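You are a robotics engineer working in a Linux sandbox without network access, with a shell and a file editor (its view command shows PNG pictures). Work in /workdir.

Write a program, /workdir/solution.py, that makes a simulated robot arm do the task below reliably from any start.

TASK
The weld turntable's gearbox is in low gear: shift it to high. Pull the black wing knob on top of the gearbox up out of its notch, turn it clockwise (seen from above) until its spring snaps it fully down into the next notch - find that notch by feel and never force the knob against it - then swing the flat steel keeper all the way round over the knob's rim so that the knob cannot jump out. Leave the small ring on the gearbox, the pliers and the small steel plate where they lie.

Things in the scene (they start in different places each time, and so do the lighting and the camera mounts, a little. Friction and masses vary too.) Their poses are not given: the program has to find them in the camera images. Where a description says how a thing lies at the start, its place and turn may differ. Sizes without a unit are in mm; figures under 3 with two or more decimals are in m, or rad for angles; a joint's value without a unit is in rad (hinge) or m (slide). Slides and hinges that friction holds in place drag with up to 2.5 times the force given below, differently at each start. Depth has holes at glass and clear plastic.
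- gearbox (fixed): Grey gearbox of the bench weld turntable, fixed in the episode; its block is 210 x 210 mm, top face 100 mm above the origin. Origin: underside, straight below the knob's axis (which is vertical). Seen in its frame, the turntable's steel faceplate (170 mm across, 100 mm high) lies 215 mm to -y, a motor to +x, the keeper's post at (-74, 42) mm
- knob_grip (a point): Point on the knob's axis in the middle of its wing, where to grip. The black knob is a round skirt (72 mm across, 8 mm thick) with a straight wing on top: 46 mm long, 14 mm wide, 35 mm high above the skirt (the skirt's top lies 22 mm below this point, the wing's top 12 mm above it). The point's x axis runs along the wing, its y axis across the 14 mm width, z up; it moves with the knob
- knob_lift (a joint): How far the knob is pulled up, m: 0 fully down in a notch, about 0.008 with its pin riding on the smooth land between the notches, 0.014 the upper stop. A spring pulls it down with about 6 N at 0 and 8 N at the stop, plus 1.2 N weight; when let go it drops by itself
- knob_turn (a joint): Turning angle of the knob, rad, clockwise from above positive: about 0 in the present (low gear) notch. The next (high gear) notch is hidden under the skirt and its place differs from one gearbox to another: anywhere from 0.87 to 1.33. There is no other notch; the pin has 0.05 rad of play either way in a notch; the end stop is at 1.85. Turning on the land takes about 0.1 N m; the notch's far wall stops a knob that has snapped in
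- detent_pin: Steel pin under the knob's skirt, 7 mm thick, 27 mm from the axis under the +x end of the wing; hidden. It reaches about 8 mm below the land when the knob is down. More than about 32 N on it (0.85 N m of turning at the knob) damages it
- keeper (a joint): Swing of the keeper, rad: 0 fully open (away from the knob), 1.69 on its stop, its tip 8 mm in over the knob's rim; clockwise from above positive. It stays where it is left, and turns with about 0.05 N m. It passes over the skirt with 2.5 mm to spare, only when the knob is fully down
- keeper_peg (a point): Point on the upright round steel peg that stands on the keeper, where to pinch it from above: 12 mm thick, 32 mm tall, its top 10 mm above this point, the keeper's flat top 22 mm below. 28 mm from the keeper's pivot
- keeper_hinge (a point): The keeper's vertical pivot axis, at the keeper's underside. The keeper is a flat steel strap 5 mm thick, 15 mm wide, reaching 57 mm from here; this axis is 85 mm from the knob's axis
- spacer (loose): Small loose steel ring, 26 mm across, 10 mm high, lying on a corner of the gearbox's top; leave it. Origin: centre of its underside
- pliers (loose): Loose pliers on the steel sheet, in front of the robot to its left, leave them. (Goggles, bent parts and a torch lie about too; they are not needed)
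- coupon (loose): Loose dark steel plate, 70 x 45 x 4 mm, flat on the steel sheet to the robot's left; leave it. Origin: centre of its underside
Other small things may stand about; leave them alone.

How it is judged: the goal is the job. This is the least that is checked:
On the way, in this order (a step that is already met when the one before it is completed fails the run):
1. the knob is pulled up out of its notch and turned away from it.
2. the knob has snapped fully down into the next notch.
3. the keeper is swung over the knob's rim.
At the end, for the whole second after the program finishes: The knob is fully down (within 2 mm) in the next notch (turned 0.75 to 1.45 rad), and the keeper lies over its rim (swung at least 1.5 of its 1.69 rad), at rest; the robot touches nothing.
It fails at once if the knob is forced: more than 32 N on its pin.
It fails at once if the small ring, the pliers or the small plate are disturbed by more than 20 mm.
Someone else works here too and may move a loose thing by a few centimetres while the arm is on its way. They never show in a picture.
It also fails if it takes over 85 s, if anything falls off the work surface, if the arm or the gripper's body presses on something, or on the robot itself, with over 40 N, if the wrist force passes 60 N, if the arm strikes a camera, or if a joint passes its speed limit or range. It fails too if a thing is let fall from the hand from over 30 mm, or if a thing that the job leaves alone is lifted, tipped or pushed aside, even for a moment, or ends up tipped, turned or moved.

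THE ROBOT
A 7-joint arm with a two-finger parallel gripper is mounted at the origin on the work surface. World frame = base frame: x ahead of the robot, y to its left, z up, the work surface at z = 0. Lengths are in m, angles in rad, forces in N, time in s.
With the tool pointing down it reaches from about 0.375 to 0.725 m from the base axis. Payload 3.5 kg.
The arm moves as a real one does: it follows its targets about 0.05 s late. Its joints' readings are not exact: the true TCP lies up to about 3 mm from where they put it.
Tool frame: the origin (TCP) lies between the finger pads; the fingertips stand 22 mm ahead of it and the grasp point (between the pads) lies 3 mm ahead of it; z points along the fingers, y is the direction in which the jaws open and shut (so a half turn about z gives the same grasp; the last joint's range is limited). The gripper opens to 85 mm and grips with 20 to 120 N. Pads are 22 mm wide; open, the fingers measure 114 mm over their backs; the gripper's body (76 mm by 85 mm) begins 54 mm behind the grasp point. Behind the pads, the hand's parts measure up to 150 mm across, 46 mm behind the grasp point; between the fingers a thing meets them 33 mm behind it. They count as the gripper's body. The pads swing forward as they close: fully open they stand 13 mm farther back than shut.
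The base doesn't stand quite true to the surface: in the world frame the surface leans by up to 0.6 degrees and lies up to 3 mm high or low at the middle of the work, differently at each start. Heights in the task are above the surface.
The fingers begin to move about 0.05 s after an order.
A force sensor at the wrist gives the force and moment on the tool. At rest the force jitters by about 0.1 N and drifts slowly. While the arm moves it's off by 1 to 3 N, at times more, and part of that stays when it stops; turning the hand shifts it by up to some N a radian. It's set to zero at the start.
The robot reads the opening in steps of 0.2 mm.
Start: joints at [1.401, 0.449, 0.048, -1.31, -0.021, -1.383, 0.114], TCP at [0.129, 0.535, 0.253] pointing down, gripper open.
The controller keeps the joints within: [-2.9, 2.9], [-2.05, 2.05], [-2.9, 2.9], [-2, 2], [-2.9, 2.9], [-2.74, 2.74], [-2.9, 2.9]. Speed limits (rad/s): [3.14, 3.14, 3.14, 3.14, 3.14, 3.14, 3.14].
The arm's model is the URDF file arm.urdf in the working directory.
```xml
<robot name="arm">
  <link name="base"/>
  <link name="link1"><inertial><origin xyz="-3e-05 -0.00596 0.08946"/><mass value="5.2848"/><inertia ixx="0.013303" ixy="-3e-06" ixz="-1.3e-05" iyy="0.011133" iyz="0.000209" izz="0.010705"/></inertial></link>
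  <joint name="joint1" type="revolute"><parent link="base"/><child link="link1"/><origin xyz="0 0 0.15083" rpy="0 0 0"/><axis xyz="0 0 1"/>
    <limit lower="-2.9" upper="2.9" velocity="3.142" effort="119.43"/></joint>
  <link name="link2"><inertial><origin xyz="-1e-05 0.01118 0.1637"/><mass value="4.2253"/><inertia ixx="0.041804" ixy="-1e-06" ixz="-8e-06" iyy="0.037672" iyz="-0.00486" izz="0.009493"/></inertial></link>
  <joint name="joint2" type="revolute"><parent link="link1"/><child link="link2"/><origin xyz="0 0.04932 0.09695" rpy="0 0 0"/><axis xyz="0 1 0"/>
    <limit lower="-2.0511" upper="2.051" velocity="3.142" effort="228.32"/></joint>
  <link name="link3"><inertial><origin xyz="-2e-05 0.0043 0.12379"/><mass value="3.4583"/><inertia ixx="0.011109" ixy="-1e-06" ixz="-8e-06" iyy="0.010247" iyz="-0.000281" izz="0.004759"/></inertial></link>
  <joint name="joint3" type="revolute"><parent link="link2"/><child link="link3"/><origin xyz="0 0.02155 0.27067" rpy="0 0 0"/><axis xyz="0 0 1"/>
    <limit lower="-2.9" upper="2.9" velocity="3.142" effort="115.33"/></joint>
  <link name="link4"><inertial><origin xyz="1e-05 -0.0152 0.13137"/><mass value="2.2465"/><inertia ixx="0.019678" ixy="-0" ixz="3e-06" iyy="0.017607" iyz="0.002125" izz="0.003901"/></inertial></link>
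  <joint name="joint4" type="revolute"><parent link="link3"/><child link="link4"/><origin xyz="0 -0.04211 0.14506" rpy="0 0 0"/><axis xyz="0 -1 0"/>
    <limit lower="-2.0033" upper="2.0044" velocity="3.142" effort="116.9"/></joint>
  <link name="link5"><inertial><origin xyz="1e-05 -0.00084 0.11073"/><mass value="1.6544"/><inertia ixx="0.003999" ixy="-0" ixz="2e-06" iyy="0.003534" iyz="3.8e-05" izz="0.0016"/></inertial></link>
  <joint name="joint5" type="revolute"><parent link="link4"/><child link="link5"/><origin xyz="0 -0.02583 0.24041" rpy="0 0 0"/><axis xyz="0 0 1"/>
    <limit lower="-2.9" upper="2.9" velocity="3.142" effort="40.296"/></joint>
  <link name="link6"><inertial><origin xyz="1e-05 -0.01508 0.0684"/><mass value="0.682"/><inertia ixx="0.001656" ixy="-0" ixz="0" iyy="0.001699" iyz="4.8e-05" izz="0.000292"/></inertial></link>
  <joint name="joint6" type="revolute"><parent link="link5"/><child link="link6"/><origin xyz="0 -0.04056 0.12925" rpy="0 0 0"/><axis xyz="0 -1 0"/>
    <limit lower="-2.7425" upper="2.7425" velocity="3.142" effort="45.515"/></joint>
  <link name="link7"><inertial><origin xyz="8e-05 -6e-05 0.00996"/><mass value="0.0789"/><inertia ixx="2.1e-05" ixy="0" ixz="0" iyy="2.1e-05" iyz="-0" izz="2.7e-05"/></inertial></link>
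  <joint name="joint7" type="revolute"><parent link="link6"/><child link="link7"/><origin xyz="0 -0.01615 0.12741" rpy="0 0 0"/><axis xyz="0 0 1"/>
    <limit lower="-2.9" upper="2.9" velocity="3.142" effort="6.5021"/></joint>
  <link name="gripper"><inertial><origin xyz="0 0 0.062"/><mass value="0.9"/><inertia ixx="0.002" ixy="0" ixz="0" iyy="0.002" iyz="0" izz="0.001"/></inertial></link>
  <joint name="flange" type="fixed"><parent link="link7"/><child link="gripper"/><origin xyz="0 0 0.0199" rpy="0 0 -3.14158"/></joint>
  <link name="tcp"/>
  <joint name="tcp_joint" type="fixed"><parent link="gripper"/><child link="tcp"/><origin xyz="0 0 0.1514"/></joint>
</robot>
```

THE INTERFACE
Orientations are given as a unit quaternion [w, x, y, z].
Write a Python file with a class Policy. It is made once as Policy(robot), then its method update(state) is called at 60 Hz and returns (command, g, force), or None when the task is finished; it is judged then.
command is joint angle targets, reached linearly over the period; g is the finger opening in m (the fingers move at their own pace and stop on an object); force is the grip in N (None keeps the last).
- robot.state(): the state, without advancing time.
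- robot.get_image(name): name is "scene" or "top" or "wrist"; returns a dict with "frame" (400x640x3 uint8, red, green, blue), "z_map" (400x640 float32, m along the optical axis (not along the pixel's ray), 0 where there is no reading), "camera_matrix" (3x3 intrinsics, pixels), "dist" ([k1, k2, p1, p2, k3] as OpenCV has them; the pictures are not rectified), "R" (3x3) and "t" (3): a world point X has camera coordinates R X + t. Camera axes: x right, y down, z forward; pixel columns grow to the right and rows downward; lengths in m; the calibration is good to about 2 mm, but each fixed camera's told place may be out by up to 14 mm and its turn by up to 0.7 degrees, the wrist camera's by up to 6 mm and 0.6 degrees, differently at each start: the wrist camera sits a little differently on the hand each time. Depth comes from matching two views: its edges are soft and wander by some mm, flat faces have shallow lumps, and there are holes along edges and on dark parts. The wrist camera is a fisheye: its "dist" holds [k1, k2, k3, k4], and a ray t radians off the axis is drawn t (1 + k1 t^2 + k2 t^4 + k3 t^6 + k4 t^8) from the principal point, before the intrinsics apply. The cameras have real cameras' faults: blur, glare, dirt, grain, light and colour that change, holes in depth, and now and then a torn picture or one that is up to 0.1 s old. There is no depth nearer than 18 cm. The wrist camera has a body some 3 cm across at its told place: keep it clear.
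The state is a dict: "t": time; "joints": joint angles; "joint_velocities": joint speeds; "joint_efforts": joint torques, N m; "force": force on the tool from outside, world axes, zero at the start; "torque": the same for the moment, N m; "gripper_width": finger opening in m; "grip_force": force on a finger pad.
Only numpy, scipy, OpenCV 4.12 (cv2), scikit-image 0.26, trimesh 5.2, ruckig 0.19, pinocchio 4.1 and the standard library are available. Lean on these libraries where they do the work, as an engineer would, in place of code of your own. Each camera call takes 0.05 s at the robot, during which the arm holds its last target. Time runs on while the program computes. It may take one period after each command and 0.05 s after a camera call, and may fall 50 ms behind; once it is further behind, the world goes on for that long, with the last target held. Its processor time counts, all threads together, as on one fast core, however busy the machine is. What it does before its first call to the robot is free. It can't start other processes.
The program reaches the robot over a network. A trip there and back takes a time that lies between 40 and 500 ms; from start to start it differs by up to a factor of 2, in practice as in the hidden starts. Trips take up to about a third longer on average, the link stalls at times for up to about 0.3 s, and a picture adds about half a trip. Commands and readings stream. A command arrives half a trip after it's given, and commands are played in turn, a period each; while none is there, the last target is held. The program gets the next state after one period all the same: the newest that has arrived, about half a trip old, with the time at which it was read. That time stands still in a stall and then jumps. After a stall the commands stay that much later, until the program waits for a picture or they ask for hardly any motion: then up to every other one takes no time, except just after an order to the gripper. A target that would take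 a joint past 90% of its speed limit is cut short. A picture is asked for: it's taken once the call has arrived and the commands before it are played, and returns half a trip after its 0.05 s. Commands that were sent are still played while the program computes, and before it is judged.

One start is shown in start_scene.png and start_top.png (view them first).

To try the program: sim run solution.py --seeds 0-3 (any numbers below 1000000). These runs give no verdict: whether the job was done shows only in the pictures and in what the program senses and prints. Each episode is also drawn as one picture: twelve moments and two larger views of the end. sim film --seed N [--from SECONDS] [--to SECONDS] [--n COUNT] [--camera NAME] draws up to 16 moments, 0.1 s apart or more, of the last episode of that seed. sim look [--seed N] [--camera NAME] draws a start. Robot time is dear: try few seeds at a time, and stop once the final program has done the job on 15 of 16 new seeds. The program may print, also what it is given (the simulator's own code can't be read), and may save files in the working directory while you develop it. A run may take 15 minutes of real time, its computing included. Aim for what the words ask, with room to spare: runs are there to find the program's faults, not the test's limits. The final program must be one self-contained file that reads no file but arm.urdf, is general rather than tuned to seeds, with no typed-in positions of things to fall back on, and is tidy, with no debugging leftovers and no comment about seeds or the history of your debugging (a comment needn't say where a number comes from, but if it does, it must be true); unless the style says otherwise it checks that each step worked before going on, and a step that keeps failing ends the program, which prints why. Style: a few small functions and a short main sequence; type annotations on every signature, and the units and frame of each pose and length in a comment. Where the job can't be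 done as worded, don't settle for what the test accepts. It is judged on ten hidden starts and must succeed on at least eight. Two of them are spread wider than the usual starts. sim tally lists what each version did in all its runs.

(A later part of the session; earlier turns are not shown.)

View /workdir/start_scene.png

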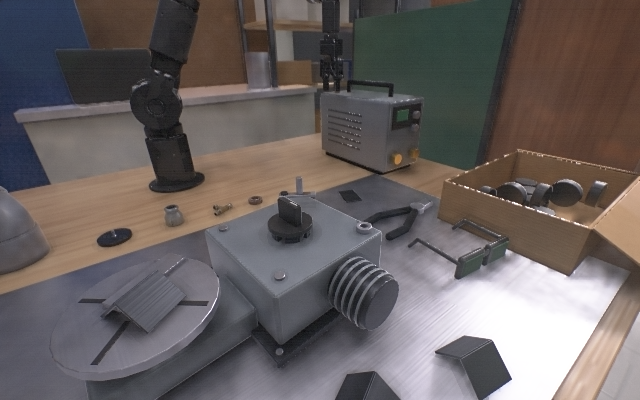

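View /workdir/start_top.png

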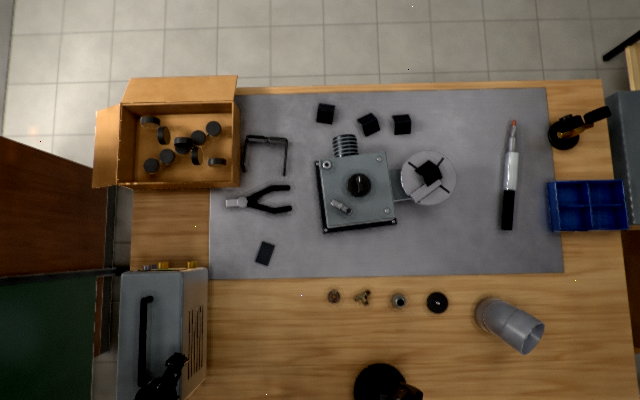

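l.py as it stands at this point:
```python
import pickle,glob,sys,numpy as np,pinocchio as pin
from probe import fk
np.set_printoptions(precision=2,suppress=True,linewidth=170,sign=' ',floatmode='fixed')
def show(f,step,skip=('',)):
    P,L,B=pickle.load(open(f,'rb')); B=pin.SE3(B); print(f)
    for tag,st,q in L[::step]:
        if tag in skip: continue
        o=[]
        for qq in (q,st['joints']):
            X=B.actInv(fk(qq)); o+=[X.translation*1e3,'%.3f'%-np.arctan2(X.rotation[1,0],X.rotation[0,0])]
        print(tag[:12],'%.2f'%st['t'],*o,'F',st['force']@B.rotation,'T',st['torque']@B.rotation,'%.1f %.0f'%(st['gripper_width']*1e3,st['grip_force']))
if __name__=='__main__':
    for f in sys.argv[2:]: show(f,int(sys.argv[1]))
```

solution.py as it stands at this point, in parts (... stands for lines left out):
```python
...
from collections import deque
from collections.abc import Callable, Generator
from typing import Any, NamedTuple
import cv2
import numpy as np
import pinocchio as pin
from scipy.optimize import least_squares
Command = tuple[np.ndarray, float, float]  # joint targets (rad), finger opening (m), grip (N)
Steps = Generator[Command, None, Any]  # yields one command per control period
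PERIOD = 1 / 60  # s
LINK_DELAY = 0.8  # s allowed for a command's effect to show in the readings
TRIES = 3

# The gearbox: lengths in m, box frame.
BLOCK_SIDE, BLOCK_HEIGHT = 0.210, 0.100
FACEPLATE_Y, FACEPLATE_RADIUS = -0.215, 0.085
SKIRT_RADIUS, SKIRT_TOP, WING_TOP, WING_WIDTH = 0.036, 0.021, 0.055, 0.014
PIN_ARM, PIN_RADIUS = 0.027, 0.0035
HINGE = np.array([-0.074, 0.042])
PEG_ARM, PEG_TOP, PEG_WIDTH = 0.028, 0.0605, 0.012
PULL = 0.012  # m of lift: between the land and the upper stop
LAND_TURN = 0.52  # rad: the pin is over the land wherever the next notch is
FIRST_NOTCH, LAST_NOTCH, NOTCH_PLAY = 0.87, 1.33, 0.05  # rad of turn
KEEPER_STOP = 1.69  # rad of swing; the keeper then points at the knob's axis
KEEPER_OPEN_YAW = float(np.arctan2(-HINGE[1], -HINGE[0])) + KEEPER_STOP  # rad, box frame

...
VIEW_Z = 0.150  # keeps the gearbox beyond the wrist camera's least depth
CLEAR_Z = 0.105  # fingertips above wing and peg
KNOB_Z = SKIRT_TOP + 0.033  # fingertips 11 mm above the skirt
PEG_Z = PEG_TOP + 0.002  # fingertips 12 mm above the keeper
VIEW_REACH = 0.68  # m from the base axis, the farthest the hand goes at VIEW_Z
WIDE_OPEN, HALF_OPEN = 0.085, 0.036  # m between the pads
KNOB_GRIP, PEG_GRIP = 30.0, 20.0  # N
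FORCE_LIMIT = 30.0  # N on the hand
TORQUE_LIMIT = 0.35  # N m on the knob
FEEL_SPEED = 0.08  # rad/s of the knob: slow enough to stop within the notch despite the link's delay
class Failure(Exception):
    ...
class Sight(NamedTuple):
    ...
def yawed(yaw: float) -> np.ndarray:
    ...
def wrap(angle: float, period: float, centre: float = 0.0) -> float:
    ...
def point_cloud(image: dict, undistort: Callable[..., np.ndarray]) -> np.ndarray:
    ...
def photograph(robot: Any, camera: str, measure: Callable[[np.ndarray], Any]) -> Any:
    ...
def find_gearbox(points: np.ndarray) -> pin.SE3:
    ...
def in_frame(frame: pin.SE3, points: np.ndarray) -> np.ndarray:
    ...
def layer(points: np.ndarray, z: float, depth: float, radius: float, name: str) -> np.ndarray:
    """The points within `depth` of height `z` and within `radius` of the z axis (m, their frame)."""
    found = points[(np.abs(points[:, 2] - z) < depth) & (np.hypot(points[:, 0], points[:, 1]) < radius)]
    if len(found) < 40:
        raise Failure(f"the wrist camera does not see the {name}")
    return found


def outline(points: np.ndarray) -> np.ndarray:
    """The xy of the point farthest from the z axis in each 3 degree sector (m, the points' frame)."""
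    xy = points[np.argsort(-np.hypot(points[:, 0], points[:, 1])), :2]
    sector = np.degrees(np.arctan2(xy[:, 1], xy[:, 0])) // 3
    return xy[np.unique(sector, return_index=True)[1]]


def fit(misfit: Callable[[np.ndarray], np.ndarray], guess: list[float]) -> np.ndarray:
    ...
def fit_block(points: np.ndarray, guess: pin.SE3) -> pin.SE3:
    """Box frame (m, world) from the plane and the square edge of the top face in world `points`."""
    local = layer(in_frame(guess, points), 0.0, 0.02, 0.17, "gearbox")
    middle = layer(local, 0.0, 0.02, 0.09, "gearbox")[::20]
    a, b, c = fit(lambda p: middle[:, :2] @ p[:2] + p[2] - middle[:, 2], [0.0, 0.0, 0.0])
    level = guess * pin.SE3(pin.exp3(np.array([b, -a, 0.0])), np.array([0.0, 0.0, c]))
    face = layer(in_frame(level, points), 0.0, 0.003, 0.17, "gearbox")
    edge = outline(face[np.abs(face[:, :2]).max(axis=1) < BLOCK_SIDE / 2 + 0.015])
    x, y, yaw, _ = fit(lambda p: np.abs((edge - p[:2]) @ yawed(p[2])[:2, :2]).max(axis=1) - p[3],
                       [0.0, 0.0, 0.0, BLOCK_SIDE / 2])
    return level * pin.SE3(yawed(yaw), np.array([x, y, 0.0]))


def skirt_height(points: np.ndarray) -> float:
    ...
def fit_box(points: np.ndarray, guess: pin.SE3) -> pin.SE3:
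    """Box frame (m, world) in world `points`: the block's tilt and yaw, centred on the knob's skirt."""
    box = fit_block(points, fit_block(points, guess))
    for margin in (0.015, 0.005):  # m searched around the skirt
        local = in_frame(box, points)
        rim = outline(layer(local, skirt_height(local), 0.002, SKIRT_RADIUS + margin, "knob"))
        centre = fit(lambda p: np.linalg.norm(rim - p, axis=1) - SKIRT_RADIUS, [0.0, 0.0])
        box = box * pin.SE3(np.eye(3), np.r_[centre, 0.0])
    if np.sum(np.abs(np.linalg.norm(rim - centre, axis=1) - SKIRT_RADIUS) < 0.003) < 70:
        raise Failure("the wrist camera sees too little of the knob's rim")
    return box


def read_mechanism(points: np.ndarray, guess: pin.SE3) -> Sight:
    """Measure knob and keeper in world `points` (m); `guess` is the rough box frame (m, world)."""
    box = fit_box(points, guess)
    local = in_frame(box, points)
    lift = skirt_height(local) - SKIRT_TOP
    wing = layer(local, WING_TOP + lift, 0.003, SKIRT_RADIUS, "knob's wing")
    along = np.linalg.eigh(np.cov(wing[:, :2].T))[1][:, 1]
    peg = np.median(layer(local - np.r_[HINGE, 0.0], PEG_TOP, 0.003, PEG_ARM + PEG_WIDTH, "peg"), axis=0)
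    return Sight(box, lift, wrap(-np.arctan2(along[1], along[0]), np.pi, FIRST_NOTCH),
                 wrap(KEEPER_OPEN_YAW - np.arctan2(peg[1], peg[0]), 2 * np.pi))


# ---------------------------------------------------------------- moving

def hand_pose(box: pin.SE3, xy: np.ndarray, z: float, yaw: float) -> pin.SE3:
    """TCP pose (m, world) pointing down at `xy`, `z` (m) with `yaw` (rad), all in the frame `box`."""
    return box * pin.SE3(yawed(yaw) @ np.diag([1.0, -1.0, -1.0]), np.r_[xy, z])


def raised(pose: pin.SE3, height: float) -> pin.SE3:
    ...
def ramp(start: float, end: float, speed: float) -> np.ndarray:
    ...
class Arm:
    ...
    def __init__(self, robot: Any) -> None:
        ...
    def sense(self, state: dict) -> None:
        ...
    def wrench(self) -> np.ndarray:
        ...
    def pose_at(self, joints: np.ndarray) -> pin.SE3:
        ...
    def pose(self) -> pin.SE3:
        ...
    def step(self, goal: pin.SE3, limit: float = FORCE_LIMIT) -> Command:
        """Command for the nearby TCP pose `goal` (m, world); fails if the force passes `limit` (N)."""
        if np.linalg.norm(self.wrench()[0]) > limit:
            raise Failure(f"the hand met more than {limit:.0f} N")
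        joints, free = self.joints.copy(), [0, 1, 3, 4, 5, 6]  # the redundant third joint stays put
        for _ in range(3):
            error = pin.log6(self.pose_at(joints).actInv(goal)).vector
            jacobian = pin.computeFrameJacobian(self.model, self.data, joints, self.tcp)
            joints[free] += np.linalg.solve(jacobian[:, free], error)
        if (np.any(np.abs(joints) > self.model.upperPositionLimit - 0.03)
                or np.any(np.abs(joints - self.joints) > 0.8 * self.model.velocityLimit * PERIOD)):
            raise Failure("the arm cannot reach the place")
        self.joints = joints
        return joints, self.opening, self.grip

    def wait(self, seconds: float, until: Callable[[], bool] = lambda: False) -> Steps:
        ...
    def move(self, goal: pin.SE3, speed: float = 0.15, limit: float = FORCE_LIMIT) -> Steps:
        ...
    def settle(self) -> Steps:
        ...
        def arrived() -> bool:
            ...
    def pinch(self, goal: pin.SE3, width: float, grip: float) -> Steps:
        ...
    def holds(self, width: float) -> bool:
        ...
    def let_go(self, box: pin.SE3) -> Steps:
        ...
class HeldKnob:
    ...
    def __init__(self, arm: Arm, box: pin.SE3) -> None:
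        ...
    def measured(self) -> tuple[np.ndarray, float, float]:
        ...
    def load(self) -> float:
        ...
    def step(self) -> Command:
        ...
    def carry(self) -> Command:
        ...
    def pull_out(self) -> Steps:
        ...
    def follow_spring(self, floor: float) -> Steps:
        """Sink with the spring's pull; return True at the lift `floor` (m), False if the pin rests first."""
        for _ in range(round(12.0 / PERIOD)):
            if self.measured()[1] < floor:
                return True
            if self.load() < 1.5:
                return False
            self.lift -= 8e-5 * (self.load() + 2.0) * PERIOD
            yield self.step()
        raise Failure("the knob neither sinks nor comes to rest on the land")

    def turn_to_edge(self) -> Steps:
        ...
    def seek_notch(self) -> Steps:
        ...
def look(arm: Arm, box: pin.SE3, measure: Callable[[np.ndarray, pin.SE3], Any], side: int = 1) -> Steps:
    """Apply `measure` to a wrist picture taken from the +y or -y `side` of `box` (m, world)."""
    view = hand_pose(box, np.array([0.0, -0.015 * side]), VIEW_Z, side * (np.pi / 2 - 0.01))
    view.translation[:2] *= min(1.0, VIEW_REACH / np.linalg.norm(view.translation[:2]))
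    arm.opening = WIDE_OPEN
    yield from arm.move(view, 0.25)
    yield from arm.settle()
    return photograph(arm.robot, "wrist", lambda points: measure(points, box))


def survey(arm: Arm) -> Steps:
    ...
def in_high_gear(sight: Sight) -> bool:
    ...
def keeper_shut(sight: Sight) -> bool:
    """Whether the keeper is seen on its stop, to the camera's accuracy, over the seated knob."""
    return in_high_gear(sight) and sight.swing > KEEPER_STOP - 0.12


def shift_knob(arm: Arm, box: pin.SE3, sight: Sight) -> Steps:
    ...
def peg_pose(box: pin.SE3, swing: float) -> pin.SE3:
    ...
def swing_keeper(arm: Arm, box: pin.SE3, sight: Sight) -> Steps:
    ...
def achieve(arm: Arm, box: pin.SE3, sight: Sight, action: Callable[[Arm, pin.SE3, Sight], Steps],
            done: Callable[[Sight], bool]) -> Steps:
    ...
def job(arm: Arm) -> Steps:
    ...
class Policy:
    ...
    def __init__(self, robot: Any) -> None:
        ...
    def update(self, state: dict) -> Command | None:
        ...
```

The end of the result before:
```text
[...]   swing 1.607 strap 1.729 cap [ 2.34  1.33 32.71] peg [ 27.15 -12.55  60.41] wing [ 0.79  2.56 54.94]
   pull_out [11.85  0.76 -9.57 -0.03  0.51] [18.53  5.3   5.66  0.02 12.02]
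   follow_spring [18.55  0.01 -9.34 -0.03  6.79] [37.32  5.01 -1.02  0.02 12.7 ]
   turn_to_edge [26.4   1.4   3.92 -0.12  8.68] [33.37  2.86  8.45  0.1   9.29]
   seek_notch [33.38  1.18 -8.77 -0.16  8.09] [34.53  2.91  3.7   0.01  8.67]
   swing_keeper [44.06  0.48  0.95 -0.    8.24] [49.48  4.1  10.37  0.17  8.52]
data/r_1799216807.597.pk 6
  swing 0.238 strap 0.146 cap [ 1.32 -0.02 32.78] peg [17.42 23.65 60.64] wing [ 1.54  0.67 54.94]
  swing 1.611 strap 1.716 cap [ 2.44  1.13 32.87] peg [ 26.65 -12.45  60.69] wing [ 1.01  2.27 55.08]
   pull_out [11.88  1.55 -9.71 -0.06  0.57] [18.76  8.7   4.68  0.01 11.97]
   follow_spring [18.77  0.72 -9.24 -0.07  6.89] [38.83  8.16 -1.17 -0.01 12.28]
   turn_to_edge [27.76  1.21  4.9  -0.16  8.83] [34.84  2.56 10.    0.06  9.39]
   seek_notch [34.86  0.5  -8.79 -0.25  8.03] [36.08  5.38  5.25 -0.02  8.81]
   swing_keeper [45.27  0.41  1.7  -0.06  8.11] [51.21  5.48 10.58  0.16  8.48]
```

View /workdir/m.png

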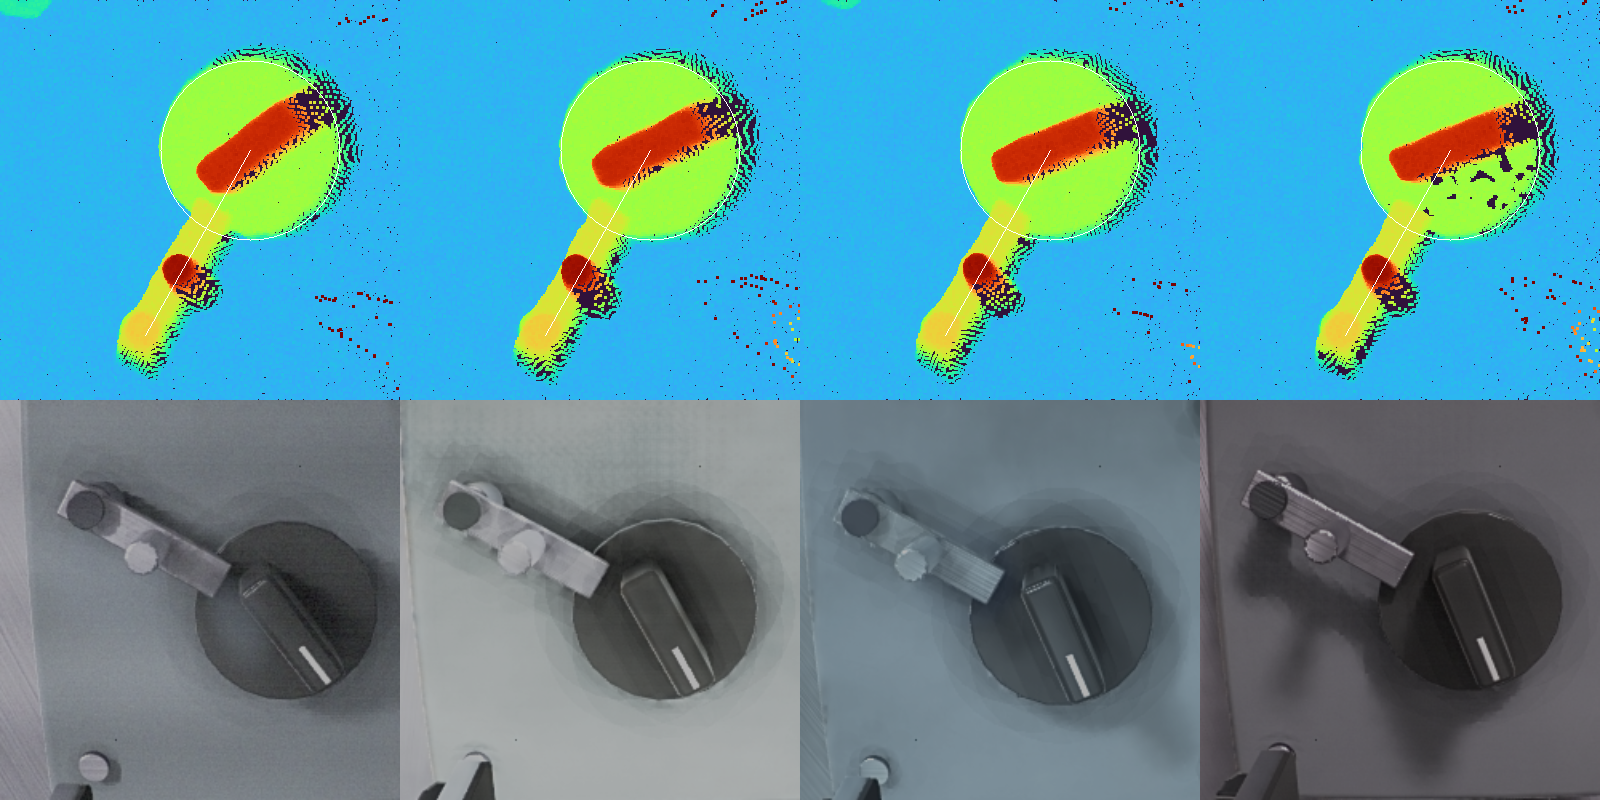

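```bash
cd /workdir; for f in data/r_1799216807.597.pk data/r_1799216801.864.pk; do python l.py 12 $f | awk '$2>23.5 && $2<30.5'; echo; done;  python l.py 12 data/r_1799216801.864.pk | awk '$2>12.5 && $2<23.5'
```

```text
follow_sprin 23.51 [  0.17   0.86  65.78] 0.520 [  0.11   0.80  65.99] 0.520 F [ 2.42  0.62 -8.90] T [ 0.21 -0.25 -0.04] 13.5 34
follow_sprin 23.71 [  0.16   0.86  65.60] 0.520 [  0.12   0.79  65.90] 0.520 F [ 1.89  0.69 -8.89] T [ 0.22 -0.18 -0.04] 13.5 34
follow_sprin 23.91 [  0.15   0.85  65.43] 0.520 [  0.12   0.80  65.80] 0.520 F [ 1.82  0.33 -8.86] T [ 0.17 -0.14 -0.04] 13.5 34
follow_sprin 24.11 [  0.14   0.84  65.25] 0.520 [  0.12   0.80  65.69] 0.520 F [ 1.65  0.10 -9.03] T [ 0.13 -0.10 -0.03] 13.5 34
follow_sprin 24.31 [  0.13   0.84  65.08] 0.520 [  0.13   0.81  65.59] 0.520 F [ 1.50 -0.14 -8.93] T [ 0.10 -0.06 -0.05] 13.5 34
follow_sprin 24.51 [  0.12   0.83  64.90] 0.520 [  0.13   0.81  65.49] 0.520 F [ 1.14 -0.19 -8.97] T [ 0.08 -0.02 -0.03] 13.5 34
follow_sprin 24.71 [  0.12   0.82  64.73] 0.520 [  0.13   0.81  65.39] 0.520 F [ 1.01 -0.27 -8.87] T [ 0.05  0.02 -0.04] 13.5 34
follow_sprin 24.91 [  0.11   0.82  64.55] 0.520 [  0.13   0.81  65.30] 0.520 F [ 1.17 -0.38 -9.12] T [ 0.04  0.03 -0.04] 13.5 34
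follow_sprin 25.11 [  0.11   0.82  64.37] 0.520 [  0.14   0.82  65.06] 0.520 F [ 1.52 -0.37 -8.99] T [ 0.04  0.00 -0.05] 13.5 34
follow_sprin 25.31 [  0.11   0.82  64.20] 0.520 [  0.14   0.83  64.53] 0.520 F [ 1.32 -0.37 -8.95] T [ 0.04 -0.02 -0.04] 13.5 34
follow_sprin 25.51 [  0.12   0.83  64.02] 0.520 [  0.14   0.84  64.24] 0.520 F [ 1.33 -0.19 -8.75] T [ 0.07 -0.02 -0.04] 13.5 34
follow_sprin 25.71 [  0.12   0.83  63.85] 0.520 [  0.15   0.84  64.03] 0.520 F [ 1.30 -0.08 -8.57] T [ 0.07 -0.02 -0.04] 13.5 34
follow_sprin 25.91 [  0.12   0.83  63.68] 0.520 [  0.15   0.84  63.85] 0.520 F [ 1.18 -0.18 -8.65] T [ 0.07 -0.02 -0.04] 13.5 34
follow_sprin 26.11 [  0.12   0.84  63.51] 0.520 [  0.15   0.84  63.71] 0.520 F [ 1.12 -0.18 -8.16] T [ 0.07 -0.00 -0.04] 13.5 34
follow_sprin 26.31 [  0.12   0.84  63.36] 0.520 [  0.14   0.85  63.67] 0.520 F [ 0.89 -0.10 -7.03] T [ 0.07  0.02 -0.04] 13.5 35
follow_sprin 26.51 [  0.11   0.85  63.22] 0.520 [  0.13   0.84  63.63] 0.520 F [ 0.59  0.38 -5.30] T [ 0.16  0.05 -0.04] 13.5 35
follow_sprin 26.71 [  0.09   0.86  63.12] 0.520 [  0.11   0.84  63.58] 0.520 F [ 0.39  0.74 -3.43] T [ 0.20  0.06 -0.04] 13.5 35
follow_sprin 26.91 [  0.07   0.88  63.04] 0.520 [  0.09   0.85  63.53] 0.520 F [ 0.17  1.16 -1.45] T [ 0.24  0.10 -0.03] 13.5 35
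wait 27.11 [  0.07   0.88  63.03] 0.520 [  0.07   0.84  63.49] 0.520 F [ 0.04  1.56  0.66] T [ 0.32  0.12 -0.04] 13.5 36
wait 27.31 [  0.07   0.88  63.03] 0.520 [  0.06   0.86  63.45] 0.520 F [-0.18  1.67  2.23] T [ 0.32  0.11 -0.05] 13.5 36
wait 27.51 [  0.07   0.88  63.03] 0.520 [  0.04   0.86  63.42] 0.520 F [-0.45  1.82  3.84] T [ 0.34  0.13 -0.05] 13.5 36
wait 27.71 [  0.07   0.88  63.03] 0.520 [  0.03   0.86  63.39] 0.520 F [-0.66  2.02  5.17] T [ 0.38  0.14 -0.05] 13.5 36
turn_to_edge 27.91 [  0.02   0.91  63.03] 0.533 [  0.03   0.87  63.38] 0.520 F [-0.75  1.92  5.43] T [ 0.36  0.16 -0.04] 13.5 36
turn_to_edge 28.11 [-0.00  0.94 63.03] 0.549 [  0.06   0.89  63.38] 0.534 F [-0.38  1.92  5.22] T [ 0.37  0.13  0.03] 13.5 37
turn_to_edge 28.31 [-0.02  0.97 63.03] 0.565 [  0.07   0.91  63.38] 0.550 F [-0.40  2.15  5.01] T [ 0.38  0.14  0.03] 13.5 37
turn_to_edge 28.51 [-0.02  0.99 63.03] 0.581 [  0.08   0.94  63.38] 0.566 F [-0.53  1.60  5.24] T [ 0.34  0.11  0.04] 13.5 37
turn_to_edge 28.71 [-0.03  1.02 63.03] 0.597 [  0.08   0.96  63.37] 0.582 F [-0.58  1.77  5.82] T [ 0.34  0.11  0.05] 13.5 37
turn_to_edge 28.91 [-0.03  1.04 63.03] 0.613 [  0.08   0.98  63.37] 0.598 F [-0.46  1.68  5.60] T [ 0.31  0.12  0.03] 13.5 37
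turn_to_edge 29.11 [-0.02  1.05 63.03] 0.629 [  0.09   0.99  63.37] 0.614 F [-0.36  1.76  5.44] T [ 0.34  0.10  0.05] 13.5 37
turn_to_edge 29.31 [-0.02  1.07 63.03] 0.645 [  0.10   1.01  63.37] 0.630 F [-0.51  1.87  5.81] T [ 0.35  0.12  0.03] 13.5 37
turn_to_edge 29.51 [-0.01  1.09 63.03] 0.661 [  0.11   1.02  63.37] 0.646 F [-0.30  1.93  5.52] T [ 0.31  0.11  0.04] 13.5 37
turn_to_edge 29.71 [-0.00  1.10 63.03] 0.677 [  0.12   1.04  63.36] 0.662 F [-0.50  1.61  5.83] T [ 0.31  0.11  0.04] 13.5 37
turn_to_edge 29.91 [-0.00  1.11 63.03] 0.693 [  0.13   1.05  63.37] 0.678 F [-0.49  1.34  5.88] T [ 0.30  0.10  0.04] 13.5 37
turn_to_edge 30.11 [  0.01   1.13  63.03] 0.709 [  0.14   1.07  63.37] 0.694 F [-0.41  2.01  5.73] T [ 0.31  0.11  0.04] 13.5 37
turn_to_edge 30.31 [  0.03   1.15  63.03] 0.725 [  0.15   1.08  63.36] 0.710 F [-0.29  1.97  5.56] T [ 0.32  0.11  0.03] 13.5 37

follow_sprin 23.65 [  0.05   1.06  65.21] 0.520 [  0.03   1.05  66.01] 0.520 F [ 0.86  1.31 -8.72] T [-0.03  0.02  0.02] 13.5 35
follow_sprin 23.85 [  0.05   1.06  65.04] 0.520 [  0.04   1.05  65.47] 0.520 F [ 1.03  1.27 -8.47] T [ 0.00 -0.01  0.00] 13.5 35
follow_sprin 24.05 [  0.06   1.06  64.87] 0.520 [  0.05   1.04  65.10] 0.520 F [ 0.88  1.65 -8.51] T [ 0.01 -0.02  0.01] 13.5 35
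follow_sprin 24.25 [  0.06   1.06  64.70] 0.520 [  0.05   1.05  64.86] 0.520 F [ 0.84  1.40 -8.43] T [ 0.01 -0.02  0.00] 13.5 35
follow_sprin 24.45 [  0.06   1.07  64.53] 0.520 [  0.06   1.06  64.67] 0.520 F [ 0.80  1.69 -8.50] T [ 0.03 -0.01  0.00] 13.5 35
follow_sprin 24.65 [  0.06   1.07  64.36] 0.520 [  0.06   1.05  64.50] 0.520 F [ 0.99  1.69 -8.47] T [ 0.01 -0.01  0.00] 13.5 35
follow_sprin 24.85 [  0.07   1.08  64.18] 0.520 [  0.06   1.06  64.33] 0.520 F [ 1.04  1.67 -8.48] T [ 0.02 -0.01  0.00] 13.5 35
follow_sprin 25.05 [  0.07   1.08  64.01] 0.520 [  0.06   1.06  64.15] 0.520 F [ 0.89  1.61 -8.61] T [ 0.02  0.00  0.01] 13.5 35
follow_sprin 25.25 [  0.07   1.08  63.84] 0.520 [  0.06   1.06  63.98] 0.520 F [ 0.72  1.55 -8.66] T [ 0.01  0.00 -0.00] 13.5 35
follow_sprin 25.45 [  0.07   1.08  63.66] 0.520 [  0.06   1.06  63.81] 0.520 F [ 0.69  1.51 -8.54] T [-0.01 -0.00  0.01] 13.5 35
follow_sprin 25.65 [  0.07   1.08  63.50] 0.520 [  0.05   1.07  63.74] 0.520 F [ 0.84  1.35 -7.72] T [ 0.01 -0.00 -0.01] 13.5 35
follow_sprin 25.85 [  0.07   1.09  63.34] 0.520 [  0.04   1.08  63.71] 0.520 F [ 0.88  1.52 -6.56] T [ 0.00 -0.01 -0.01] 13.5 35
follow_sprin 26.05 [  0.06   1.09  63.21] 0.520 [  0.03   1.09  63.67] 0.520 F [ 0.67  1.69 -5.27] T [ 0.00 -0.03 -0.01] 13.5 35
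follow_sprin 26.25 [  0.05   1.10  63.10] 0.520 [  0.01   1.10  63.61] 0.520 F [ 0.83  1.76 -3.23] T [ 0.00 -0.03 -0.01] 13.5 35
follow_sprin 26.45 [  0.03   1.12  63.02] 0.520 [-0.01  1.12 63.56] 0.520 F [ 0.54  1.69 -1.22] T [-0.02 -0.05 -0.01] 13.5 36
wait 26.65 [  0.03   1.12  63.01] 0.520 [-0.02  1.14 63.50] 0.520 F [-0.34  1.76  1.45] T [-0.03  0.09 -0.01] 13.5 36
wait 26.85 [  0.03   1.12  63.01] 0.520 [-0.02  1.14 63.47] 0.520 F [-1.30  2.03  3.17] T [-0.04  0.25 -0.02] 13.5 36
wait 27.05 [  0.03   1.12  63.01] 0.520 [-0.02  1.15 63.45] 0.520 F [-2.14  2.07  4.54] T [-0.03  0.38 -0.01] 13.5 37
wait 27.25 [  0.03   1.12  63.01] 0.520 [-0.02  1.16 63.42] 0.520 F [-2.51  2.08  6.34] T [-0.04  0.48 -0.01] 13.5 37
turn_to_edge 27.45 [-0.03  1.15 63.01] 0.533 [-0.01  1.17 63.42] 0.521 F [-2.54  1.92  6.26] T [-0.02  0.46  0.02] 13.5 37
turn_to_edge 27.65 [-0.06  1.18 63.01] 0.549 [  0.02   1.23  63.40] 0.536 F [-2.58  1.75  6.53] T [-0.06  0.42  0.09] 13.5 37
turn_to_edge 27.85 [-0.08  1.21 63.01] 0.565 [  0.02   1.24  63.40] 0.552 F [-1.93  1.38  6.63] T [-0.12  0.40  0.08] 13.5 37
turn_to_edge 28.05 [-0.09  1.23 63.01] 0.581 [  0.04   1.26  63.39] 0.567 F [-2.34  1.55  6.35] T [-0.09  0.41  0.10] 13.5 37
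turn_to_edge 28.25 [-0.10  1.25 63.01] 0.597 [  0.04   1.28  63.39] 0.583 F [-1.98  1.33  6.21] T [-0.09  0.38  0.10] 13.5 37
turn_to_edge 28.45 [-0.10  1.27 63.01] 0.613 [  0.04   1.30  63.38] 0.599 F [-1.98  1.39  7.37] T [-0.15  0.42  0.09] 13.5 37
turn_to_edge 28.65 [-0.10  1.29 63.01] 0.629 [  0.04   1.32  63.37] 0.615 F [-2.13  1.56  7.48] T [-0.11  0.36  0.09] 13.5 37
turn_to_edge 28.85 [-0.09  1.31 63.01] 0.645 [  0.05   1.33  63.37] 0.631 F [-2.28  1.26  7.08] T [-0.14  0.42  0.09] 13.5 37
turn_to_edge 29.05 [-0.09  1.33 63.01] 0.661 [  0.06   1.35  63.37] 0.647 F [-1.65  2.01  7.21] T [-0.11  0.36  0.10] 13.5 37
turn_to_edge 29.25 [-0.07  1.36 63.01] 0.677 [  0.07   1.36  63.37] 0.663 F [-2.11  1.75  6.56] T [-0.12  0.38  0.08] 13.5 37
turn_to_edge 29.45 [-0.07  1.37 63.01] 0.693 [  0.08   1.38  63.37] 0.679 F [-1.77  1.79  6.98] T [-0.13  0.38  0.09] 13.5 37
turn_to_edge 29.65 [-0.06  1.38 63.01] 0.709 [  0.08   1.39  63.37] 0.695 F [-1.80  1.65  6.54] T [-0.11  0.34  0.10] 13.5 37
turn_to_edge 29.85 [-0.05  1.39 63.01] 0.725 [  0.10   1.41  63.37] 0.711 F [-1.49  1.49  6.92] T [-0.13  0.35  0.10] 13.5 37
turn_to_edge 30.05 [-0.04  1.40 63.01] 0.741 [  0.10   1.42  63.37] 0.727 F [-1.46  1.50  6.83] T [-0.12  0.33  0.10] 13.5 37
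turn_to_edge 30.25 [-0.02  1.42 63.01] 0.757 [  0.11   1.44  63.37] 0.743 F [-1.05  1.73  6.59] T [-0.12  0.28  0.09] 13.5 37
turn_to_edge 30.45 [-0.01  1.44 63.01] 0.773 [  0.12   1.45  63.37] 0.759 F [-0.98  1.79  6.33] T [-0.14  0.30  0.09] 13.5 37

pull_out 12.65 [  0.12   0.64  62.70] 0.003 [-0.10  0.64 57.79] 0.003 F [ 6.48  0.78 -7.62] T [-0.15 -1.22 -0.02] 13.5 35
pull_out 12.85 [  0.14   0.63  64.28] 0.003 [-0.10  0.64 59.31] 0.003 F [ 6.01  0.38 -8.08] T [-0.16 -1.22 -0.02] 13.5 35
pull_out 13.05 [  0.15   0.62  65.87] 0.003 [-0.10  0.62 60.83] 0.003 F [ 5.83  0.75 -8.11] T [-0.13 -1.21 -0.02] 13.5 35
wait 13.25 [  0.15   0.62  66.00] 0.003 [-0.10  0.62 62.22] 0.003 F [ 6.05  0.77 -7.99] T [-0.15 -1.18 -0.02] 13.5 35
wait 13.45 [  0.15   0.62  66.00] 0.003 [-0.10  0.62 62.24] 0.003 F [ 6.22  0.66 -8.03] T [-0.15 -1.20 -0.02] 13.5 35
pull_out 13.65 [  0.16   0.61  66.46] 0.003 [-0.11  0.62 62.24] 0.003 F [ 6.39  0.67 -8.19] T [-0.16 -1.25 -0.01] 13.5 35
pull_out 13.85 [  0.17   0.61  66.93] 0.003 [-0.10  0.61 62.70] 0.003 F [ 6.34  0.64 -8.40] T [-0.15 -1.22 -0.01] 13.5 35
pull_out 14.05 [  0.18   0.60  67.34] 0.003 [-0.10  0.61 63.16] 0.003 F [ 6.33  0.59 -8.39] T [-0.14 -1.22 -0.01] 13.5 35
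pull_out 14.25 [  0.18   0.60  67.69] 0.003 [-0.10  0.61 63.54] 0.003 F [ 6.38  0.67 -8.68] T [-0.13 -1.23 -0.01] 13.5 35
pull_out 14.45 [  0.18   0.60  67.99] 0.003 [-0.10  0.61 63.87] 0.003 F [ 6.24  0.63 -8.68] T [-0.12 -1.23 -0.01] 13.5 35
pull_out 14.65 [  0.18   0.60  68.25] 0.003 [-0.10  0.61 64.16] 0.003 F [ 6.25  0.80 -8.56] T [-0.14 -1.21 -0.02] 13.5 35
pull_out 14.85 [  0.18   0.59  68.48] 0.003 [-0.10  0.61 64.40] 0.003 F [ 6.13  0.53 -8.56] T [-0.13 -1.23 -0.01] 13.5 35
pull_out 15.05 [  0.18   0.59  68.68] 0.003 [-0.10  0.61 64.62] 0.003 F [ 6.22  0.26 -8.85] T [-0.14 -1.22 -0.01] 13.5 35
pull_out 15.25 [  0.18   0.58  68.85] 0.006 [-0.10  0.61 64.80] 0.003 F [ 6.25  0.26 -8.94] T [-0.17 -1.23 -0.01] 13.5 35
pull_out 15.45 [  0.18   0.58  69.00] 0.038 [-0.11  0.61 64.96] 0.010 F [ 6.18  0.64 -8.46] T [-0.16 -1.23  0.03] 13.5 35
pull_out 15.65 [  0.18   0.59  69.13] 0.070 [-0.11  0.65 65.10] 0.042 F [ 6.19  0.59 -8.67] T [-0.15 -1.23  0.01] 13.5 35
pull_out 15.85 [  0.17   0.60  69.24] 0.102 [-0.11  0.68 65.22] 0.074 F [ 5.83  0.49 -8.51] T [-0.14 -1.21  0.02] 13.5 35
pull_out 16.05 [  0.17   0.63  69.33] 0.134 [-0.11  0.71 65.32] 0.106 F [ 5.79  0.59 -9.15] T [-0.13 -1.23  0.02] 13.5 35
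pull_out 16.25 [  0.16   0.65  69.42] 0.166 [-0.11  0.74 65.42] 0.138 F [ 5.32  0.54 -9.26] T [-0.14 -1.21  0.02] 13.5 35
pull_out 16.45 [  0.16   0.68  69.49] 0.198 [-0.11  0.77 65.50] 0.170 F [ 6.33  0.91 -8.70] T [-0.13 -1.23  0.01] 13.5 35
pull_out 16.65 [  0.16   0.71  69.55] 0.230 [-0.11  0.80 65.57] 0.202 F [ 6.54  0.68 -9.20] T [-0.12 -1.25  0.02] 13.5 35
pull_out 16.85 [  0.17   0.74  69.60] 0.262 [-0.10  0.83 65.62] 0.234 F [ 6.10  0.68 -8.93] T [-0.12 -1.23  0.02] 13.5 35
pull_out 17.05 [  0.17   0.77  69.65] 0.294 [-0.10  0.86 65.67] 0.266 F [ 6.47  1.03 -8.83] T [-0.10 -1.24  0.01] 13.5 35
pull_out 17.25 [  0.18   0.80  69.69] 0.326 [-0.09  0.89 65.72] 0.298 F [ 6.46  0.27 -9.09] T [-0.13 -1.25  0.01] 13.5 35
pull_out 17.45 [  0.19   0.83  69.73] 0.358 [-0.08  0.92 65.76] 0.330 F [ 6.68  0.73 -9.10] T [-0.12 -1.25  0.01] 13.5 35
pull_out 17.65 [  0.20   0.86  69.76] 0.389 [-0.08  0.95 65.79] 0.362 F [ 6.68  0.67 -8.87] T [-0.12 -1.25  0.01] 13.5 35
pull_out 17.85 [  0.21   0.89  69.78] 0.421 [-0.07  0.97 65.82] 0.394 F [ 6.31  0.94 -8.77] T [-0.11 -1.25  0.02] 13.5 35
pull_out 18.05 [  0.22   0.92  69.80] 0.453 [-0.06  1.00 65.85] 0.426 F [ 6.22  0.45 -8.57] T [-0.12 -1.23  0.02] 13.5 35
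pull_out 18.25 [  0.23   0.94  69.82] 0.485 [-0.05  1.03 65.87] 0.458 F [ 6.45  0.45 -9.27] T [-0.13 -1.24  0.02] 13.5 35
pull_out 18.45 [  0.24   0.97  69.84] 0.517 [-0.03  1.05 65.89] 0.490 F [ 6.28  0.90 -8.82] T [-0.12 -1.25  0.01] 13.5 35
follow_sprin 18.65 [  0.24   1.00  69.67] 0.520 [-0.03  1.08 65.91] 0.517 F [ 6.30  0.62 -9.03] T [-0.11 -1.25  0.01] 13.5 35
follow_sprin 18.85 [  0.25   1.02  69.49] 0.520 [-0.03  1.08 65.91] 0.518 F [ 6.25  0.75 -9.05] T [-0.11 -1.24  0.01] 13.5 35
follow_sprin 19.05 [  0.25   1.03  69.31] 0.520 [-0.02  1.08 65.91] 0.518 F [ 6.33  0.62 -9.03] T [-0.11 -1.23 -0.00] 13.5 35
follow_sprin 19.25 [  0.25   1.04  69.13] 0.520 [-0.02  1.08 65.91] 0.518 F [ 6.29  0.77 -9.01] T [-0.12 -1.24  0.01] 13.5 35
follow_sprin 19.45 [  0.26   1.05  68.95] 0.520 [-0.02  1.08 65.91] 0.518 F [ 6.15  0.76 -9.10] T [-0.11 -1.24  0.03] 13.5 35
follow_sprin 19.65 [  0.26   1.05  68.77] 0.520 [-0.03  1.08 65.91] 0.518 F [ 6.31  0.83 -9.04] T [-0.13 -1.24  0.03] 13.5 35
follow_sprin 19.85 [  0.26   1.06  68.59] 0.520 [-0.03  1.08 65.91] 0.518 F [ 6.29  0.72 -9.09] T [-0.12 -1.23  0.01] 13.5 35
follow_sprin 20.05 [  0.26   1.06  68.41] 0.520 [-0.02  1.08 65.91] 0.518 F [ 6.33  0.82 -9.15] T [-0.12 -1.24  0.01] 13.5 35
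follow_sprin 20.25 [  0.26   1.06  68.23] 0.520 [  0.00   1.08  65.90] 0.518 F [ 5.50  0.87 -8.98] T [-0.11 -1.09  0.01] 13.5 35
follow_sprin 20.45 [  0.26   1.06  68.05] 0.520 [  0.02   1.06  66.19] 0.519 F [ 4.93  1.09 -9.03] T [-0.10 -0.85  0.01] 13.5 35
follow_sprin 20.65 [  0.24   1.06  67.86] 0.520 [  0.03   1.05  67.30] 0.520 F [ 3.08  1.04 -9.24] T [-0.09 -0.48  0.02] 13.5 35
follow_sprin 20.85 [  0.20   1.05  67.68] 0.520 [  0.02   1.05  67.59] 0.520 F [ 2.42  0.98 -9.10] T [-0.08 -0.35  0.02] 13.5 35
follow_sprin 21.05 [  0.17   1.05  67.50] 0.520 [  0.02   1.04  67.54] 0.520 F [ 1.99  1.12 -9.10] T [-0.07 -0.26  0.01] 13.5 35
follow_sprin 21.25 [  0.14   1.05  67.32] 0.520 [  0.03   1.04  67.40] 0.520 F [ 1.53  1.18 -8.87] T [-0.07 -0.19  0.02] 13.5 35
follow_sprin 21.45 [  0.12   1.05  67.14] 0.520 [  0.03   1.04  67.25] 0.520 F [ 1.37  1.20 -8.93] T [-0.05 -0.14  0.01] 13.5 35
follow_sprin 21.65 [  0.10   1.05  66.96] 0.520 [  0.04   1.04  67.12] 0.520 F [ 1.17  1.48 -8.80] T [-0.04 -0.10  0.00] 13.5 35
follow_sprin 21.85 [  0.09   1.06  66.78] 0.520 [  0.04   1.04  66.99] 0.520 F [ 1.02  1.55 -8.68] T [-0.04 -0.06  0.02] 13.5 35
follow_sprin 22.05 [  0.08   1.06  66.61] 0.520 [  0.04   1.04  66.86] 0.520 F [ 1.17  1.52 -8.57] T [-0.04 -0.05  0.01] 13.5 35
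follow_sprin 22.25 [  0.08   1.06  66.44] 0.520 [  0.04   1.04  66.75] 0.520 F [ 1.09  1.65 -8.61] T [-0.03 -0.01  0.01] 13.5 35
follow_sprin 22.45 [  0.07   1.06  66.26] 0.520 [  0.05   1.04  66.65] 0.520 F [ 1.01  1.75 -8.78] T [-0.03  0.01 -0.00] 13.5 35
follow_sprin 22.65 [  0.07   1.07  66.09] 0.520 [  0.04   1.04  66.54] 0.520 F [ 0.89  1.61 -8.83] T [-0.03  0.02  0.01] 13.5 35
follow_sprin 22.85 [  0.07   1.07  65.91] 0.520 [  0.04   1.04  66.44] 0.520 F [ 0.89  1.58 -8.85] T [-0.04  0.00  0.00] 13.5 35
follow_sprin 23.05 [  0.06   1.07  65.73] 0.520 [  0.04   1.04  66.33] 0.520 F [ 1.05  1.52 -8.60] T [-0.04  0.00  0.01] 13.5 35
follow_sprin 23.25 [  0.06   1.07  65.56] 0.520 [  0.03   1.04  66.23] 0.520 F [ 0.91  1.42 -8.50] T [-0.03  0.02  0.01] 13.5 35
follow_sprin 23.45 [  0.06   1.06  65.39] 0.520 [  0.03   1.04  66.12] 0.520 F [ 0.87  1.26 -8.46] T [-0.04  0.00  0.00] 13.5 35
```

```bash
cd /workdir; python - <<'E'
s=open('solution.py').read()
def rep(a,b):
    global s
    assert s.count(a)==1,a
    s=s.replace(a,b)
a=s.index("    along = np.linalg.eigh"); b=s.index("# ---------------------------------------------------------------- moving")
s=s[:a]+'''    beside_knob = local[np.hypot(local[:, 0], local[:, 1]) > SKIRT_RADIUS + 0.004]
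    strap = layer(beside_knob - np.r_[HINGE, 0.0], KEEPER_TOP, 0.002, KEEPER_LENGTH + 0.005, "keeper")
    x, y, _ = strap.mean(axis=0)  # m from the hinge
    return Sight(box, lift, wrap(-long_axis(wing), np.pi, FIRST_NOTCH),
                 KEEPER_OPEN_YAW - wrap(long_axis(strap), np.pi, np.arctan2(y, x)))


'''+s[b:]
rep('''def read_mechanism''','''def long_axis(points: np.ndarray) -> float:
    """Yaw (rad, up to a half turn) of the direction in which `points` (m, any frame) spread most."""
    x, y = np.linalg.eigh(np.cov(points[:, :2].T))[1][:, 1]
    return float(np.arctan2(y, x))


def read_mechanism''')
rep("PEG_ARM, PEG_TOP, PEG_WIDTH =","KEEPER_LENGTH, KEEPER_TOP = 0.057, 0.0285\nPEG_ARM, PEG_TOP, PEG_WIDTH =")
rep("KEEPER_STOP - 0.12","KEEPER_STOP - 0.08")
rep("self.load() < 1.5","self.load() < 3.0")
rep("round(12.0 / PERIOD)","round(15.0 / PERIOD)")
rep('''    view = hand_pose(box, np.array([0.0, -0.015 * side])''','''    x, y, _ = box.translation @ box.rotation  # m, box axes: from the base to the gearbox
    bearing = np.arctan2(y, x)
    twist = pin.SE3(yawed(bearing - np.clip(bearing, -0.9, 0.9)), np.zeros(3))  # keeps joint 7 in range
    view = hand_pose(box * twist, np.array([0.0, -0.015 * side])''')
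open('solution.py','w').write(s)
E
cat > k.py <<'E'
from solution import *
import solution as S, pickle,glob,itertools
rng=np.random.default_rng(0)
for f in sorted(glob.glob('data/r_*')):
    P,L,B=pickle.load(open(f,'rb')); B=pin.SE3(B)
    for i in (2,4,5):
        o=[]
        for hole in (0,.4,.7):
            im=dict(P[i][1]); z=im['z_map'].copy()
            if hole:
                X=in_frame(b0,point_cloud(im,cv2.fisheye.undistortPoints)); m=np.zeros(z.shape,bool); m[z>0]=(np.hypot(*X[:,:2].T)<.039)&(X[:,2]>.012)
                n=cv2.GaussianBlur(rng.normal(size=z.shape),(0,0),2); z[m&(n<np.quantile(n,hole))]=0; im['z_map']=z
            try:
                s=read_mechanism(point_cloud(im,cv2.fisheye.undistortPoints),B)
                if not hole: b0=s.box
                o.append('d%.1f l%.1f t%.2f s%.2f'%(np.linalg.norm(s.box.translation-b0.translation)*1e3,s.lift*1e3,s.turn,s.swing))
            except Failure as e: o.append(str(e))
        print(o)
class R:
    def state(s): return dict(joints=[1.401,.449,.048,-1.31,-.021,-1.383,.114],force=np.zeros(3),torque=np.zeros(3))
S.photograph=lambda*a:None; Arm.settle=lambda s:iter(())
for r,az,yaw in itertools.product((.45,.735),(-.3,.3),(-1.05,1.05)):
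    a=Arm(R()); a.sense(a.state); b=pin.SE3(yawed(yaw),np.r_[r*np.cos(az),r*np.sin(az),.108])
    try:
        Q=[]
        for g in [lambda:a.move(raised(a.pose(),.09)),lambda:look(a,b,0),lambda:look(a,b,0,-1),lambda:a.move(hand_pose(b,[0,0],CLEAR_Z,0)),lambda:a.move(hand_pose(b,[0,0],CLEAR_Z,-1.38)),lambda:look(a,b,0),lambda:a.move(peg_pose(b,0)),lambda:a.move(peg_pose(b,1.8)),lambda:look(a,b,0)]: Q+=[c[0] for c in g()]
        print(r,az,yaw,np.abs(Q).max(0).round(2),np.abs(np.diff(Q,axis=0)).max().round(3)*60)
    except Failure as e: print(r,az,yaw,e,len(Q))
E
python k.py
```

```text
['d0.0 l0.5 t0.00 s0.02', 'd2.7 l0.5 t0.01 s0.02', "the wrist camera sees too little of the knob's rim"]
['d0.0 l0.5 t0.93 s0.01', 'd2.8 l0.4 t0.91 s0.01', "the wrist camera sees too little of the knob's rim"]
['d0.0 l0.5 t0.91 s1.71', 'd0.2 l0.5 t0.94 s1.71', "the wrist camera sees too little of the knob's rim"]
['d0.0 l0.6 t0.00 s0.30', 'd2.6 l0.6 t-0.03 s0.30', "the wrist camera sees too little of the knob's rim"]
['d0.0 l0.6 t1.09 s0.30', 'd0.3 l0.6 t1.08 s0.30', "the wrist camera sees too little of the knob's rim"]
['d0.0 l0.6 t1.09 s1.71', "the wrist camera sees too little of the knob's rim", "the wrist camera sees too little of the knob's rim"]
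['d0.0 l0.4 t-0.03 s0.38', 'd0.3 l0.4 t-0.02 s0.38', "the wrist camera sees too little of the knob's rim"]
['d0.0 l0.4 t1.17 s0.37', 'd1.6 l0.4 t1.17 s0.37', "the wrist camera sees too little of the knob's rim"]
['d0.0 l0.5 t1.17 s1.72', "the wrist camera sees too little of the knob's rim", "the wrist camera sees too little of the knob's rim"]
['d0.0 l0.6 t-0.00 s0.14', 'd0.5 l0.6 t-0.04 s0.14', "the wrist camera sees too little of the knob's rim"]
['d0.0 l0.4 t1.18 s0.12', 'd1.4 l0.4 t1.17 s0.12', "the wrist camera sees too little of the knob's rim"]
['d0.0 l0.5 t1.19 s1.72', 'd0.4 l0.5 t1.17 s1.72', "the wrist camera sees too little of the knob's rim"]
0.45 -0.3 -1.05 [1.4  0.45 0.05 1.87 0.02 1.62 2.46] 2.1
0.45 -0.3 1.05 the arm cannot reach the place 634
0.45 0.3 -1.05 the arm cannot reach the place 421
0.45 0.3 1.05 the arm cannot reach the place 580
0.735 -0.3 -1.05 [1.4  1.09 0.05 1.63 0.04 1.78 2.42] 2.04
0.735 -0.3 1.05 [1.4  1.09 0.05 1.63 0.04 1.78 2.49] 1.98
0.735 0.3 -1.05 the arm cannot reach the place 449
0.735 0.3 1.05 [1.4  1.09 0.05 1.31 0.04 1.78 2.23] 1.98
```

```bash
cd /workdir; python - <<'E'
s=open('solution.py').read()
def rep(a,b):
    global s
    assert s.count(a)==1,a
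    s=s.replace(a,b)
rep('''def outline(points: np.ndarray) -> np.ndarray:
    """The xy of the point farthest from the z axis in each 3 degree sector (m, the points' frame)."""''','''def outline(points: np.ndarray, degrees: float) -> np.ndarray:
    """The xy (m, the points' frame) of the point farthest from the z axis in each sector of `degrees`."""''')
rep("// 3\n","// degrees\n")
rep("BLOCK_SIDE / 2 + 0.015])","BLOCK_SIDE / 2 + 0.015], 3)")
rep('margin, "knob"))','margin, "knob"), 12)')
rep("< 0.003) < 70:","< 0.003) < 15:  # half the sectors")
rep("upperPositionLimit - 0.03","upperPositionLimit - 0.015")
open('solution.py','w').write(s)
E
python k.py | head -12; sim run solution.py --seeds 100-103
```

```text
['d0.0 l0.5 t0.00 s0.02', 'd2.0 l0.5 t0.01 s0.02', 'd2.3 l0.5 t-0.01 s0.02']
['d0.0 l0.5 t0.93 s0.01', 'd2.3 l0.4 t0.91 s0.01', 'd3.9 l0.5 t0.87 s0.01']
['d0.0 l0.5 t0.91 s1.71', 'd0.2 l0.5 t0.94 s1.71', 'd3.1 l0.6 t0.98 s1.71']
['d0.0 l0.6 t0.00 s0.30', 'd0.6 l0.6 t-0.03 s0.31', 'd1.6 l0.6 t0.01 s0.30']
['d0.0 l0.6 t1.09 s0.30', 'd0.4 l0.6 t1.08 s0.30', 'd1.0 l0.5 t1.03 s0.30']
['d0.0 l0.6 t1.09 s1.71', 'd0.2 l0.6 t1.08 s1.71', 'd0.4 l0.6 t1.09 s1.71']
['d0.0 l0.4 t-0.03 s0.38', 'd0.1 l0.4 t-0.02 s0.38', 'd1.0 l0.5 t-0.08 s0.38']
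['d0.0 l0.4 t1.17 s0.37', 'd0.2 l0.4 t1.17 s0.37', 'd0.5 l0.4 t1.17 s0.37']
['d0.0 l0.5 t1.17 s1.72', 'd0.5 l0.5 t1.21 s1.72', 'd1.2 l0.4 t1.21 s1.72']
['d0.0 l0.6 t-0.01 s0.14', 'd0.2 l0.6 t-0.04 s0.14', 'd0.8 l0.6 t-0.03 s0.14']
['d0.0 l0.4 t1.18 s0.12', 'd0.8 l0.4 t1.17 s0.12', 'd1.1 l0.5 t1.13 s0.12']
['d0.0 l0.5 t1.19 s1.72', 'd0.2 l0.5 t1.17 s1.72', 'd2.0 l0.5 t1.24 s1.72']
seed 100: ran (53.88 s, 0.55 s of it while the program computed)
  peaks (forces smoothed over 0.04 s; joint_speed as a share of its limit): {'wrist_N': 10.38, 'joint_speed': 0.76}
  printed:
    Notch felt at 1.17 rad.
    After shift_knob: knob lift 0.6 mm, turn 1.17 rad, keeper 0.36 rad.
    Keeper's stop felt at 1.74 rad.
    After swing_keeper: knob lift 0.5 mm, turn 1.16 rad, keeper 1.73 rad.
    Done: high gear, keeper shut.
seed 101: ran (51.38 s, 0.57 s of it while the program computed)
  peaks (forces smoothed over 0.04 s; joint_speed as a share of its limit): {'wrist_N': 10.78, 'joint_speed': 0.7}
  printed:
    Notch felt at 1.01 rad.
    After shift_knob: knob lift 0.5 mm, turn 1.01 rad, keeper 0.14 rad.
    Keeper's stop felt at 1.75 rad.
    After swing_keeper: knob lift 0.5 mm, turn 1.02 rad, keeper 1.72 rad.
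    Done: high gear, keeper shut.
seed 102: ran (49.03 s, 0.57 s of it while the program computed)
  peaks (forces smoothed over 0.04 s; joint_speed as a share of its limit): {'wrist_N': 13.42, 'joint_speed': 0.75}
  printed:
    Notch felt at 1.14 rad.
    After shift_knob: knob lift 0.6 mm, turn 1.14 rad, keeper 0.08 rad.
    Keeper's stop felt at 1.76 rad.
    After swing_keeper: knob lift 0.6 mm, turn 1.13 rad, keeper 1.73 rad.
    Done: high gear, keeper shut.
seed 103: ran (53.84 s, 0.58 s of it while the program computed)
  peaks (forces smoothed over 0.04 s; joint_speed as a share of its limit): {'wrist_N': 10.39, 'joint_speed': 0.76}
  printed:
    Notch felt at 0.97 rad.
    After shift_knob: knob lift 0.5 mm, turn 0.96 rad, keeper 0.09 rad.
    Keeper's stop felt at 1.73 rad.
    After swing_keeper: knob lift 0.5 mm, turn 0.97 rad, keeper 1.72 rad.
    Done: high gear, keeper shut.
seed 100 drawn, picture: /workdir/pics/film_17_100.png
seed 101 drawn, picture: /workdir/pics/film_17_101.png
seed 102 drawn, picture: /workdir/pics/film_17_102.png
seed 103 drawn, picture: /workdir/pics/film_17_103.png
4 run
```

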